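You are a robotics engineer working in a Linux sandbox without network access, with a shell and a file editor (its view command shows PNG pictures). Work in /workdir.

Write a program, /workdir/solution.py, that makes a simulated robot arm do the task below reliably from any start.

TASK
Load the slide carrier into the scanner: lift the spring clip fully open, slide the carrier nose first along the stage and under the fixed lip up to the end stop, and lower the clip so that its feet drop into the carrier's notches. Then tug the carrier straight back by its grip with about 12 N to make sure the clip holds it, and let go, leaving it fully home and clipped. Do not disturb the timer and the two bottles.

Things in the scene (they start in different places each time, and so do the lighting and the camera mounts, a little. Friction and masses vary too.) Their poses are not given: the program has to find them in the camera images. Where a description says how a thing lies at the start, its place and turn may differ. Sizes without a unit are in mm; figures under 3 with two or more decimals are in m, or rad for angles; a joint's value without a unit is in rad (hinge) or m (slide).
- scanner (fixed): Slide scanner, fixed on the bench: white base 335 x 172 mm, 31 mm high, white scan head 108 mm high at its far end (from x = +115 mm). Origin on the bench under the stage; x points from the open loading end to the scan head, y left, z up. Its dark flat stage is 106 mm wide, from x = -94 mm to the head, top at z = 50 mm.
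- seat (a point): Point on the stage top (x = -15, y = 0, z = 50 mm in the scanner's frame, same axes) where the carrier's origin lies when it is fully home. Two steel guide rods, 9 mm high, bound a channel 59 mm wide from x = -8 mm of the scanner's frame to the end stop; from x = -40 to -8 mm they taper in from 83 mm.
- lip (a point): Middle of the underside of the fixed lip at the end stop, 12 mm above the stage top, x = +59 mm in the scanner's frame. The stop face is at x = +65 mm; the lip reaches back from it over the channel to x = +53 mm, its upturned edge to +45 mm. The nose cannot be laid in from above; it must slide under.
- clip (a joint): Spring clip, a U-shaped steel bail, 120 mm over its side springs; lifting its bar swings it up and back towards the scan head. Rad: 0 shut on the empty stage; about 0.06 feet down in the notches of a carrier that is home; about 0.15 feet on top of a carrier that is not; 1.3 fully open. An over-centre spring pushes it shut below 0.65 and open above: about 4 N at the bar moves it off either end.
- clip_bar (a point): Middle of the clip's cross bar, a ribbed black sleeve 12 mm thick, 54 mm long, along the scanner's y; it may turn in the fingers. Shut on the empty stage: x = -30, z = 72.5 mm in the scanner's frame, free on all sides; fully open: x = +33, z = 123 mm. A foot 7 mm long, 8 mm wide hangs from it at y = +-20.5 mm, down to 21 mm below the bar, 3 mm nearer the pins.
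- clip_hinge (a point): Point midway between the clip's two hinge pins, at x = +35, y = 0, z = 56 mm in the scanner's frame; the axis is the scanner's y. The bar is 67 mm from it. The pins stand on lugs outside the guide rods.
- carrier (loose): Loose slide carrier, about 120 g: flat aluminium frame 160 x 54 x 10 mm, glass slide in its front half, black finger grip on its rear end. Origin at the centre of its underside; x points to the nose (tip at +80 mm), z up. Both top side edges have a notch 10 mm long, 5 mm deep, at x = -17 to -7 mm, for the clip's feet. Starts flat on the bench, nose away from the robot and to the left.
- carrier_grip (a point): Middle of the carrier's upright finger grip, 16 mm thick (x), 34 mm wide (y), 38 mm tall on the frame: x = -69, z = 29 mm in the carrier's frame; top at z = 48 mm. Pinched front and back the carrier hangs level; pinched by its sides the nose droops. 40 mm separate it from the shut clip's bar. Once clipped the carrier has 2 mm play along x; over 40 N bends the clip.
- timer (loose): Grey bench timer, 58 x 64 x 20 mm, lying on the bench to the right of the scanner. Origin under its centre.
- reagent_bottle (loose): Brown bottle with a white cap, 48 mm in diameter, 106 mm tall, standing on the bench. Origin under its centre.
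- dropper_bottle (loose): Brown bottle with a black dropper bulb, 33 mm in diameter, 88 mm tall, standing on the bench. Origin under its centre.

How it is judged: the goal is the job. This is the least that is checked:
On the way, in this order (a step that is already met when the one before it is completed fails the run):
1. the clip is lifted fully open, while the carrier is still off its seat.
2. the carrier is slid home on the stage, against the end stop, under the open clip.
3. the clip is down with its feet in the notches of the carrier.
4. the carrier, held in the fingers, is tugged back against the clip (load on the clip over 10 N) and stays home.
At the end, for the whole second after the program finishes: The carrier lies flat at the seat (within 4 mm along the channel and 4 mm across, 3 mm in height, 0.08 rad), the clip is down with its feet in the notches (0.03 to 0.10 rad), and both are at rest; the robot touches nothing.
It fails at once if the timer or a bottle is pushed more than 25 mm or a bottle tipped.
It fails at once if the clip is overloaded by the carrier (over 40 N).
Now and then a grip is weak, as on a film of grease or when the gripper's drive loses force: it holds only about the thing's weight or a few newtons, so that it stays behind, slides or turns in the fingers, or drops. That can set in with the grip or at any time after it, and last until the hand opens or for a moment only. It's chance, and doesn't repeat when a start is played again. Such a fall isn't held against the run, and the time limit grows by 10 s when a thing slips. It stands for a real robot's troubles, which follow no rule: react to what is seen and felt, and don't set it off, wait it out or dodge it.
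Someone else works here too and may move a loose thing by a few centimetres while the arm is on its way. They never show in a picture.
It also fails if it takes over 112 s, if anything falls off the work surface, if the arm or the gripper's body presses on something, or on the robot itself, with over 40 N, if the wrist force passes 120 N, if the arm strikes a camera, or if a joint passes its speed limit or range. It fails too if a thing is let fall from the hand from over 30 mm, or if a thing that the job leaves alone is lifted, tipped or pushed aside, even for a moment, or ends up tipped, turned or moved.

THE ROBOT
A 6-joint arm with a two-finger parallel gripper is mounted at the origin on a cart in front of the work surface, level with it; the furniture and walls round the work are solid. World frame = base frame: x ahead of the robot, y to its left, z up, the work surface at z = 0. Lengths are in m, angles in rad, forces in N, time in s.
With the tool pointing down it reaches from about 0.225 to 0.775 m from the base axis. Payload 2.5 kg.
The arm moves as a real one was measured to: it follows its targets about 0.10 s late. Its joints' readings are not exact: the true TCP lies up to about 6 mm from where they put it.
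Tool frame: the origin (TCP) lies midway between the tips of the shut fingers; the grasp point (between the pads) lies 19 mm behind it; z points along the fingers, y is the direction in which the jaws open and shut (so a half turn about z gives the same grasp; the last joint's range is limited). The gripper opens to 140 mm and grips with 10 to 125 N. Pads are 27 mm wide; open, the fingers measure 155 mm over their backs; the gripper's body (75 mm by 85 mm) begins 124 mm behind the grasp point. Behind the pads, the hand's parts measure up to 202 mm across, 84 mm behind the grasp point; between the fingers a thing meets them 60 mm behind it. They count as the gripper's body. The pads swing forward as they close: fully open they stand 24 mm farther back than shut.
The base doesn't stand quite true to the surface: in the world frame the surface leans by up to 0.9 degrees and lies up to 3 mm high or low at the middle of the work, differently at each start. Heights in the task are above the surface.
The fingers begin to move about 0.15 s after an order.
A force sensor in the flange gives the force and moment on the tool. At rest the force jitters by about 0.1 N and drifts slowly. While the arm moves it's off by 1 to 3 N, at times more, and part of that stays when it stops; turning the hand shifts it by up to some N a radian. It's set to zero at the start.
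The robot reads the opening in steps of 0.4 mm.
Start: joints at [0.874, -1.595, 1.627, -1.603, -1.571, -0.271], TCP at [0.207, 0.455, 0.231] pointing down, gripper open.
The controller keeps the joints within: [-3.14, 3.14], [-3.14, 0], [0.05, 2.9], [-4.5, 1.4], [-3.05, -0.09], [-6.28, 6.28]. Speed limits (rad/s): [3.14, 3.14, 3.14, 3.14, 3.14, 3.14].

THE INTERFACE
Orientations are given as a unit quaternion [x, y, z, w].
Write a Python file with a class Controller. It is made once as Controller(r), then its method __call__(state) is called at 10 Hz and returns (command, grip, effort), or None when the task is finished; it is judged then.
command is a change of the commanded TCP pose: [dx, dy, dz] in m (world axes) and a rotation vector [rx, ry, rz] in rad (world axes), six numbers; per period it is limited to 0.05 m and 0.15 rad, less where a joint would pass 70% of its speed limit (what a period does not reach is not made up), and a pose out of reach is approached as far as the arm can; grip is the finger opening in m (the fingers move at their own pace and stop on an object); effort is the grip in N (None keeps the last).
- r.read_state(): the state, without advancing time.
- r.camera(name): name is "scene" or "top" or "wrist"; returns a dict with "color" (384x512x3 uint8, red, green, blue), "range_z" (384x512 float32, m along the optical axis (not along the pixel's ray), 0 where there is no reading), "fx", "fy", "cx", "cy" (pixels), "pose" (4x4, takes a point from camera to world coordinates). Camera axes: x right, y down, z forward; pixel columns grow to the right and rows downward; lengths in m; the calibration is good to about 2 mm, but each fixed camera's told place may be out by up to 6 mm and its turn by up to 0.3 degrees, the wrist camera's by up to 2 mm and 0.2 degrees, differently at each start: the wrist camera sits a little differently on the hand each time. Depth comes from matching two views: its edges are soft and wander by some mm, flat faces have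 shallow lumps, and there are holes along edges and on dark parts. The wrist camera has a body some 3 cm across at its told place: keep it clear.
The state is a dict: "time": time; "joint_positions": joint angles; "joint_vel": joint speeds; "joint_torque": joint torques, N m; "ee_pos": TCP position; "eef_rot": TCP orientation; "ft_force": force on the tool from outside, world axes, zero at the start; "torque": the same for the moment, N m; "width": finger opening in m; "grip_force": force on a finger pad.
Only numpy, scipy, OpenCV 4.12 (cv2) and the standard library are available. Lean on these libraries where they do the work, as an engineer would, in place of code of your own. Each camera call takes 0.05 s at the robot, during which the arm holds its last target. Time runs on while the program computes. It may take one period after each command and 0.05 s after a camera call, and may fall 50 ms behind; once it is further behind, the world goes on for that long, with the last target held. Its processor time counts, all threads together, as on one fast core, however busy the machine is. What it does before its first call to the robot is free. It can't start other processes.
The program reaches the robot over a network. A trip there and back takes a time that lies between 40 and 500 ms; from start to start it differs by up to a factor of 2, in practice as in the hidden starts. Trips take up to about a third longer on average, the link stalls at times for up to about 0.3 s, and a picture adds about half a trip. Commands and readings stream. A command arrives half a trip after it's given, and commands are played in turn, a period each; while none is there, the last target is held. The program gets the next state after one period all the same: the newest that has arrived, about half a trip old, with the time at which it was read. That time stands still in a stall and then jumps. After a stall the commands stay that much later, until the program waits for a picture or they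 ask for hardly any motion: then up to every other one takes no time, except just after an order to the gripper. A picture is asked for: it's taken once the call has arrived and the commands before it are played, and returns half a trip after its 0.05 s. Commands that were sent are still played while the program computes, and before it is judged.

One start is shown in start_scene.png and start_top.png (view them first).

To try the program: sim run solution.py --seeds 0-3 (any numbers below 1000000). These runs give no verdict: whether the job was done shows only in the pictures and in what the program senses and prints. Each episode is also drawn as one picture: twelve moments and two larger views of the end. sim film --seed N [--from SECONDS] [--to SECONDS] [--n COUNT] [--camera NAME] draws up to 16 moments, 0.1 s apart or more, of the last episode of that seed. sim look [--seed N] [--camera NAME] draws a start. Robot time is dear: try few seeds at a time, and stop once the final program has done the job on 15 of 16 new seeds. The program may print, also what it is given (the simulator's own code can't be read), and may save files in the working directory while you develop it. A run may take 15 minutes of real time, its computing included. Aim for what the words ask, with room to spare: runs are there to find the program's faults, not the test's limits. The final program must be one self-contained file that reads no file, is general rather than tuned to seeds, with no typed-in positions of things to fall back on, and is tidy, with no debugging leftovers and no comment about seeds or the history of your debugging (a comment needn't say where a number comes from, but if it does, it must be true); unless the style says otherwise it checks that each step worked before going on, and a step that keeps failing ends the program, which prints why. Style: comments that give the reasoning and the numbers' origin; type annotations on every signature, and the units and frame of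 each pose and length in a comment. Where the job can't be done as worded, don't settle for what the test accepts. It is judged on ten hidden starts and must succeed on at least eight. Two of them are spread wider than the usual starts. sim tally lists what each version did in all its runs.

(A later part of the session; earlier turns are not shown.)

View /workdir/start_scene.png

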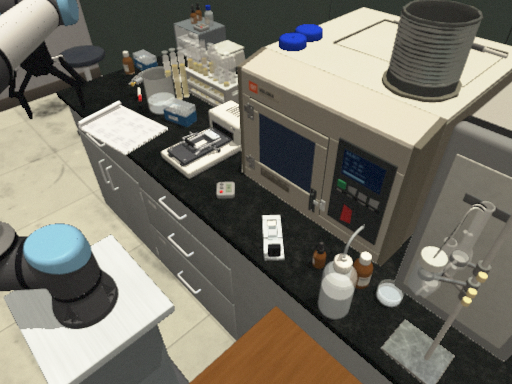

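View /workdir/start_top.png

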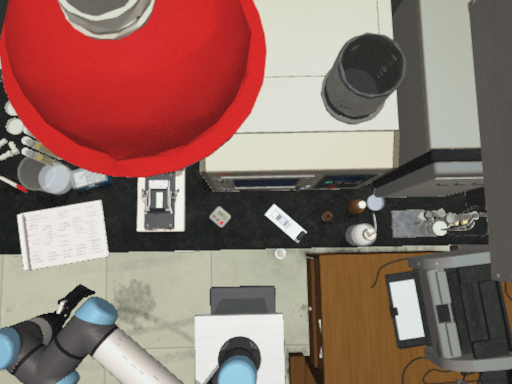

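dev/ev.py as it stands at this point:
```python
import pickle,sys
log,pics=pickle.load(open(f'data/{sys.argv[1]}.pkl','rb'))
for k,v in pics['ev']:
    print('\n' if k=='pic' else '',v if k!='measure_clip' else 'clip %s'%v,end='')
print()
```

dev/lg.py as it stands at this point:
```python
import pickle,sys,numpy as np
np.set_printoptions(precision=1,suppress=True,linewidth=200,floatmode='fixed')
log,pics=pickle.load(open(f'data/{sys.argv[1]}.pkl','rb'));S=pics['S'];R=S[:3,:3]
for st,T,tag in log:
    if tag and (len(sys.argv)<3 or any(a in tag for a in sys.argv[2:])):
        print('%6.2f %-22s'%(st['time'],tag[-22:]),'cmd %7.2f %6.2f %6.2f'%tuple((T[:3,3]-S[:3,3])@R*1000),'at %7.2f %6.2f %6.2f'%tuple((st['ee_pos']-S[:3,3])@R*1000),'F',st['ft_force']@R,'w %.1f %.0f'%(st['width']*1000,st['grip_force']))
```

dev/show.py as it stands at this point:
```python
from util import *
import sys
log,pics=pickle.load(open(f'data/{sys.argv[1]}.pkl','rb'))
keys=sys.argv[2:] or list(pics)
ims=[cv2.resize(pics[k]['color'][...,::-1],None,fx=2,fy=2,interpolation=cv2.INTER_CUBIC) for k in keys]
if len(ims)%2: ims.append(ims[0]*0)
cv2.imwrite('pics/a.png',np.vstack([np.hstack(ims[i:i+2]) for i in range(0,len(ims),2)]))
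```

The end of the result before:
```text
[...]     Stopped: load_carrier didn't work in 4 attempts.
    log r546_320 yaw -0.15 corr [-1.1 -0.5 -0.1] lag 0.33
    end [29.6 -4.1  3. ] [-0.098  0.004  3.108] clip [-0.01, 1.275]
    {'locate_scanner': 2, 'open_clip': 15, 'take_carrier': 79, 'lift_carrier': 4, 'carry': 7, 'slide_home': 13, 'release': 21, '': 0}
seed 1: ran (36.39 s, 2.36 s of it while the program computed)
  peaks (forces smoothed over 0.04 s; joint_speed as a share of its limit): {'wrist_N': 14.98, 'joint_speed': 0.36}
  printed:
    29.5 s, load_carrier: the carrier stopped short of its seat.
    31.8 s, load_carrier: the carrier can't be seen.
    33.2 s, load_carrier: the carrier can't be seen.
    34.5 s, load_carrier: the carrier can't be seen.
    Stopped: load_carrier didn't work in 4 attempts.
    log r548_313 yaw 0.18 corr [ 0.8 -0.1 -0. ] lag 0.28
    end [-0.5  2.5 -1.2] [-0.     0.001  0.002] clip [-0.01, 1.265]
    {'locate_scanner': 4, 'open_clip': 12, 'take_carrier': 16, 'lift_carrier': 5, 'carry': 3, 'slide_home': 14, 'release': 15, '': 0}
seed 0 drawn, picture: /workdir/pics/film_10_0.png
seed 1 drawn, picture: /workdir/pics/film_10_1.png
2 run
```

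```bash
cd /workdir; python3 dev/ev.py r546_320; python3 dev/ev.py r548_313; python3 dev/lg.py r546_320 open_clip | awk 'NR%2==0'; python3 dev/lg.py r548_313 slide_home | awk 'NR%2==0'; python3 dev/show.py r548_313 4 6 8 9 10 11
```

View /workdir/pics/a.png

```text

 (0, 0.2, 'survey.calibrate') 0.85
 (1, 0.5, 'survey')
 (2, 0.8, 'survey')
 (3, 3.5, 'locate_scanner.look.rest') 0.81 0.85 0.84 0.85 0.83 clip -0.010000000000000023
 (4, 10.4, 'open_clip.view_clip.look.rest') 0.77 0.78 clip 1.2749999999999992
 (5, 13.4, 'load_carrier.take_carrier.look.rest') 0.98 0.95 0.97 0.94
 (6, 15.1, 'load_carrier.take_carrier.look.rest') 0.81 0.87 0.86
 (7, 18.1, 'load_carrier.lift_carrier.check_carrier.look.rest') 0.93 0.92 0.93
 (8, 21.8, 'load_carrier.carry.check_carrier.look.rest') 0.82 0.82 0.82 0.34 0.4
 (9, 23.5, 'load_carrier.slide_home.check_carrier.look.rest') 0.86 0.78 0.77 0.39 0.36
 (10, 30.6, 'load_carrier.slide_home.check_carrier.look.rest') 0.66 0.66 0.65 0.47 0.52
 (11, 32.8, 'load_carrier.take_carrier.look.rest') 0.13 0.19 0.19 0.19 0.12 0.19 0.18 0.18
 (12, 34.1, 'load_carrier.take_carrier.look.rest') 0.11 0.17 0.19 0.21 0.26 0.39 0.47 0.48
 (13, 41.4, 'load_carrier.take_carrier.look.rest') 0.39 0.44 0.44 0.49
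 (14, 42.7, 'load_carrier.take_carrier.look.rest') 0.46 0.5 0.51

 (0, 0.2, 'survey.calibrate') 0.95
 (1, 0.5, 'survey')
 (2, 0.9, 'survey')
 (3, 3.6, 'locate_scanner.look.rest') 0.73 0.77 0.82 0.77 0.82 clip -0.010000000000000023
 (4, 10.7, 'open_clip.view_clip.look.rest') 0.76 0.69 clip 1.2649999999999992
 (5, 13.4, 'load_carrier.take_carrier.look.rest') 0.86 0.86 0.86 0.88
 (6, 15.2, 'load_carrier.take_carrier.look.rest') 0.86 0.86 0.87
 (7, 18.3, 'load_carrier.lift_carrier.check_carrier.look.rest') 0.83 0.83 0.83
 (8, 21.3, 'load_carrier.carry.check_carrier.look.rest') 0.73 0.76 0.73 0.38 0.39
 (9, 22.9, 'load_carrier.slide_home.check_carrier.look.rest') 0.81 0.82 0.82 0.41 0.42
 (10, 29.5, 'load_carrier.slide_home.check_carrier.look.rest') 0.55 0.56 0.56 0.42 0.54
 (11, 31.8, 'load_carrier.take_carrier.look.rest') 0.14 0.19 0.2 0.22 0.14 0.18 0.19 0.22
 (12, 33.2, 'load_carrier.take_carrier.look.rest') 0.15 0.18 0.19 0.21 0.13 0.14 0.15 0.18
 (13, 34.5, 'load_carrier.take_carrier.look.rest') 0.15 0.17 0.2 0.21 0.1 0.35 0.44 0.44
  3.73 pen_clip.take_bar.move cmd  -30.92 -12.70 120.54 at  -31.24 -17.14 126.88 F [-2.6 -0.2 -0.1] w 32.1 0
  3.92 pen_clip.take_bar.move cmd  -30.32  -4.44 108.82 at  -31.14 -16.20 125.70 F [-2.7 -0.3  0.2] w 32.1 0
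  4.13 pen_clip.take_bar.move cmd  -30.00   0.00 102.50 at  -30.67  -9.78 116.42 F [-1.8 -1.8  0.2] w 32.1 0
  4.32 pen_clip.take_bar.move cmd  -30.00   0.00  98.49 at  -30.23  -3.07 106.86 F [-2.4  0.1 -0.2] w 32.1 0
  4.53 pen_clip.take_bar.move cmd  -30.00   0.00  88.68 at  -30.02  -0.10 101.90 F [-2.4 -0.2  0.3] w 32.1 0
  4.72 pen_clip.take_bar.move cmd  -30.00   0.00  76.37 at  -29.93   0.04  96.80 F [-2.4 -0.1  0.5] w 32.1 0
  4.92 pen_clip.take_bar.move cmd  -30.00   0.00  64.90 at  -29.96   0.02  86.46 F [-2.3  0.1  0.5] w 32.1 0
  5.13 pen_clip.take_bar.move cmd  -30.00   0.00  57.57 at  -29.98  -0.00  73.73 F [-3.0 -0.5 -0.6] w 32.1 0
  5.33 en_clip.take_bar.pinch cmd  -30.00   0.00  56.50 at  -30.01  -0.00  64.15 F [-2.5 -0.0 -0.5] w 32.1 0
  5.53 en_clip.take_bar.pinch cmd  -30.00   0.00  56.50 at  -30.07  -0.04  57.53 F [-2.4 -0.5  0.3] w 32.1 0
  5.72 en_clip.take_bar.pinch cmd  -30.00   0.00  56.50 at  -30.02  -0.00  56.51 F [-2.5 -0.1  0.0] w 32.1 0
  5.92 open_clip              cmd  -29.90   0.00  56.93 at  -29.82   0.00  56.61 F [-1.2 -0.2  0.7] w 10.6 22
  6.12 open_clip              cmd  -29.06   0.00  60.14 at  -29.82  -0.00  56.60 F [-1.4 -0.3  0.7] w 10.6 22
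  6.28 open_clip              cmd  -27.18   0.00  65.92 at  -29.82  -0.08  56.79 F [-0.2  0.6 -5.2] w 10.6 22
  6.52 open_clip              cmd  -23.94   0.00  73.48 at  -29.11  -0.13  59.90 F [ 0.6  1.3 -9.5] w 10.6 21
  6.73 open_clip              cmd  -19.08   0.00  81.96 at  -27.06  -0.16  66.22 F [-0.2  0.8 -8.9] w 10.6 21
  6.93 open_clip              cmd  -12.57   0.00  90.47 at  -23.72  -0.20  73.89 F [-2.2  0.5 -7.4] w 10.6 21
  7.11 open_clip              cmd   -4.68   0.00  98.19 at  -19.32  -0.13  81.52 F [-4.8  0.4 -1.6] w 14.7 1
  7.33 open_clip              cmd    4.04   0.00 103.99 at  -12.41  -0.13  90.99 F [-8.4 -2.4  2.2] w 15.1 3
  7.52 open_clip              cmd   12.87   0.00 107.80 at   -5.02  -0.17  98.59 F [-12.9  -4.7   9.2] w 15.1 5
  7.71 open_clip              cmd   20.96   0.00 110.08 at    4.17   0.05 104.05 F [-3.0  0.3 -0.5] w 15.1 0
  7.92 open_clip              cmd   27.55   0.00 111.15 at   13.47  -0.07 107.85 F [-1.2  0.7 -1.5] w 15.1 1
  8.12 open_clip              cmd   31.93   0.00 111.49 at   21.83  -0.14 110.08 F [-0.8 -0.3 -2.0] w 15.1 1
  8.33 open_clip              cmd   33.51   0.00 111.55 at   28.44  -0.18 111.07 F [ 0.1 -1.3 -2.1] w 15.1 1
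  8.51 open_clip.release      cmd   33.51   0.00 111.55 at   32.04  -0.19 111.34 F [-2.9  0.3 -0.4] w 15.1 0
  8.73 open_clip.release      cmd   33.51   0.00 111.55 at   33.47   0.01 111.55 F [-2.7 -0.1 -0.1] w 15.1 0
  8.93 o_over.rise.shift.move cmd   33.47   0.02 114.23 at   33.51   0.01 111.55 F [-3.0 -0.2 -0.0] w 26.8 0
  9.12 o_over.rise.shift.move cmd   33.23   0.12 129.64 at   33.51   0.01 111.56 F [-3.0 -0.0 -0.0] w 32.1 0
  9.29 o_over.rise.shift.move cmd   33.00   0.21 145.06 at   33.36  -0.03 114.24 F [-2.2 -0.3 -1.3] w 32.1 0
  9.53 view_clip.go_over.move cmd   33.10   0.17 149.12 at   33.21   0.13 131.32 F [-2.4 -0.0 -0.8] w 32.1 0
  9.71 view_clip.go_over.move cmd   33.51   0.00 153.05 at   33.13   0.28 144.55 F [-2.6 -0.3 -0.4] w 32.1 0
  9.91 ip.view_clip.look.rest cmd   33.51   0.00 153.05 at   33.12   0.17 149.37 F [-2.7 -0.2 -0.6] w 32.1 0
 22.40 heck_carrier.look.rest cmd -133.91   2.47  66.93 at -134.07   2.13  69.15 F [ 2.6  2.8 -0.6] w 14.7 35
 22.57 arrier.slide_home.move cmd -133.91   2.47  66.51 at -134.04   2.42  67.00 F [ 2.7  3.0 -0.5] w 14.7 35
 23.19 arrier.slide_home.move cmd -133.91   2.48  65.34 at -134.01   2.45  66.82 F [ 2.6  2.7 -0.4] w 14.7 35
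 23.37 arrier.slide_home.move cmd -133.31   2.47  65.34 at -133.99   2.46  66.40 F [ 2.6  2.4 -0.3] w 14.7 35
 23.57 arrier.slide_home.move cmd -131.62   2.42  65.36 at -134.00   2.46  65.35 F [ 2.8  2.7 -0.5] w 14.7 35
 23.78 arrier.slide_home.move cmd -129.00   2.35  65.38 at -133.41   2.42  65.24 F [ 2.8  2.7 -0.6] w 14.7 35
 23.99 arrier.slide_home.move cmd -125.63   2.26  65.41 at -131.73   2.42  65.26 F [ 2.7  3.1 -0.9] w 14.7 35
 24.18 arrier.slide_home.move cmd -121.67   2.16  65.45 at -129.28   2.35  65.29 F [ 2.1  2.7 -0.4] w 14.7 35
 24.38 arrier.slide_home.move cmd -117.30   2.04  65.49 at -125.95   2.26  65.33 F [ 2.2  2.8 -1.2] w 14.7 35
 24.57 arrier.slide_home.move cmd -112.67   1.92  65.53 at -122.22   2.16  65.34 F [ 2.2  2.4 -1.0] w 14.7 35
 24.78 arrier.slide_home.move cmd -107.96   1.80  65.57 at -117.86   2.05  65.41 F [ 2.4  3.0 -1.1] w 14.7 35
 24.98 arrier.slide_home.move cmd -103.33   1.68  65.61 at -113.26   1.93  65.45 F [ 2.3  2.4 -1.0] w 14.7 35
 25.17 arrier.slide_home.move cmd  -98.95   1.56  65.65 at -108.96   1.82  65.50 F [ 2.4  2.6 -0.3] w 14.7 36
 25.38 arrier.slide_home.move cmd  -94.99   1.46  65.69 at -104.12   1.69  65.53 F [ 2.0  2.9 -1.0] w 14.7 36
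 25.58 arrier.slide_home.move cmd  -91.63   1.37  65.72 at  -99.51   1.57  65.59 F [ 2.4  2.7 -0.6] w 14.7 36
 25.78 arrier.slide_home.move cmd  -89.01   1.30  65.74 at  -95.50   1.46  65.63 F [ 2.2  2.7 -0.4] w 14.7 36
 25.98 arrier.slide_home.move cmd  -87.32   1.25  65.76 at  -92.07   1.38  65.66 F [ 2.3  2.6 -0.3] w 14.7 36
 26.19 arrier.slide_home.move cmd  -86.72   1.24  65.76 at  -89.27   1.30  65.70 F [ 2.0  2.7 -0.4] w 14.7 36
 26.38 e_home.push_home.creep cmd  -86.42   1.24  65.76 at  -87.56   1.26  65.72 F [ 2.1  2.6 -0.1] w 14.7 36
 26.59 e_home.push_home.creep cmd  -86.12   1.24  65.76 at  -86.80   1.24  65.72 F [ 2.0  2.6 -0.2] w 14.7 36
 26.79 e_home.push_home.creep cmd  -85.82   1.24  65.76 at  -86.49   1.24  65.73 F [ 2.1  2.5 -0.0] w 14.7 36
 27.00 e_home.push_home.creep cmd  -85.52   1.24  65.76 at  -86.18   1.24  65.73 F [ 2.3  2.3 -0.1] w 14.7 36
 27.19 e_home.push_home.creep cmd  -85.22   1.24  65.76 at  -85.92   1.24  65.73 F [ 2.1  2.4 -0.0] w 14.7 36
 27.40 e_home.push_home.creep cmd  -84.93   1.24  65.76 at  -85.62   1.25  65.73 F [ 2.2  2.5 -0.2] w 14.7 36
 27.59 e_home.push_home.creep cmd  -84.63   1.24  65.76 at  -85.31   1.24  65.74 F [ 2.0  2.3 -0.2] w 14.7 36
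 27.77 e_home.push_home.creep cmd  -84.33   1.24  65.76 at  -85.04   1.24  65.74 F [1.9 2.5 0.1] w 14.7 36
 27.99 e_home.push_home.creep cmd  -84.03   1.24  65.76 at  -84.72   1.24  65.74 F [2.2 2.7 0.1] w 14.7 36
 28.19 e_home.push_home.creep cmd  -83.73   1.24  65.76 at  -84.43   1.26  65.75 F [2.3 2.7 0.1] w 14.7 36
 28.35 e_home.push_home.creep cmd  -83.43   1.24  65.76 at  -84.26   1.24  65.73 F [1.2 2.3 1.0] w 14.7 36
 28.59 e_home.push_home.creep cmd  -83.13   1.24  65.76 at  -84.13   1.23  65.74 F [-2.2  1.7  3.5] w 14.7 36
 28.79 heck_carrier.look.rest cmd  -82.99   1.24  65.76 at  -84.08   1.25  65.74 F [-5.1  1.3  5.6] w 14.7 36
 28.99 heck_carrier.look.rest cmd  -82.99   1.24  65.76 at  -84.02   1.24  65.73 F [-8.0  1.0  7.6] w 14.7 36
```

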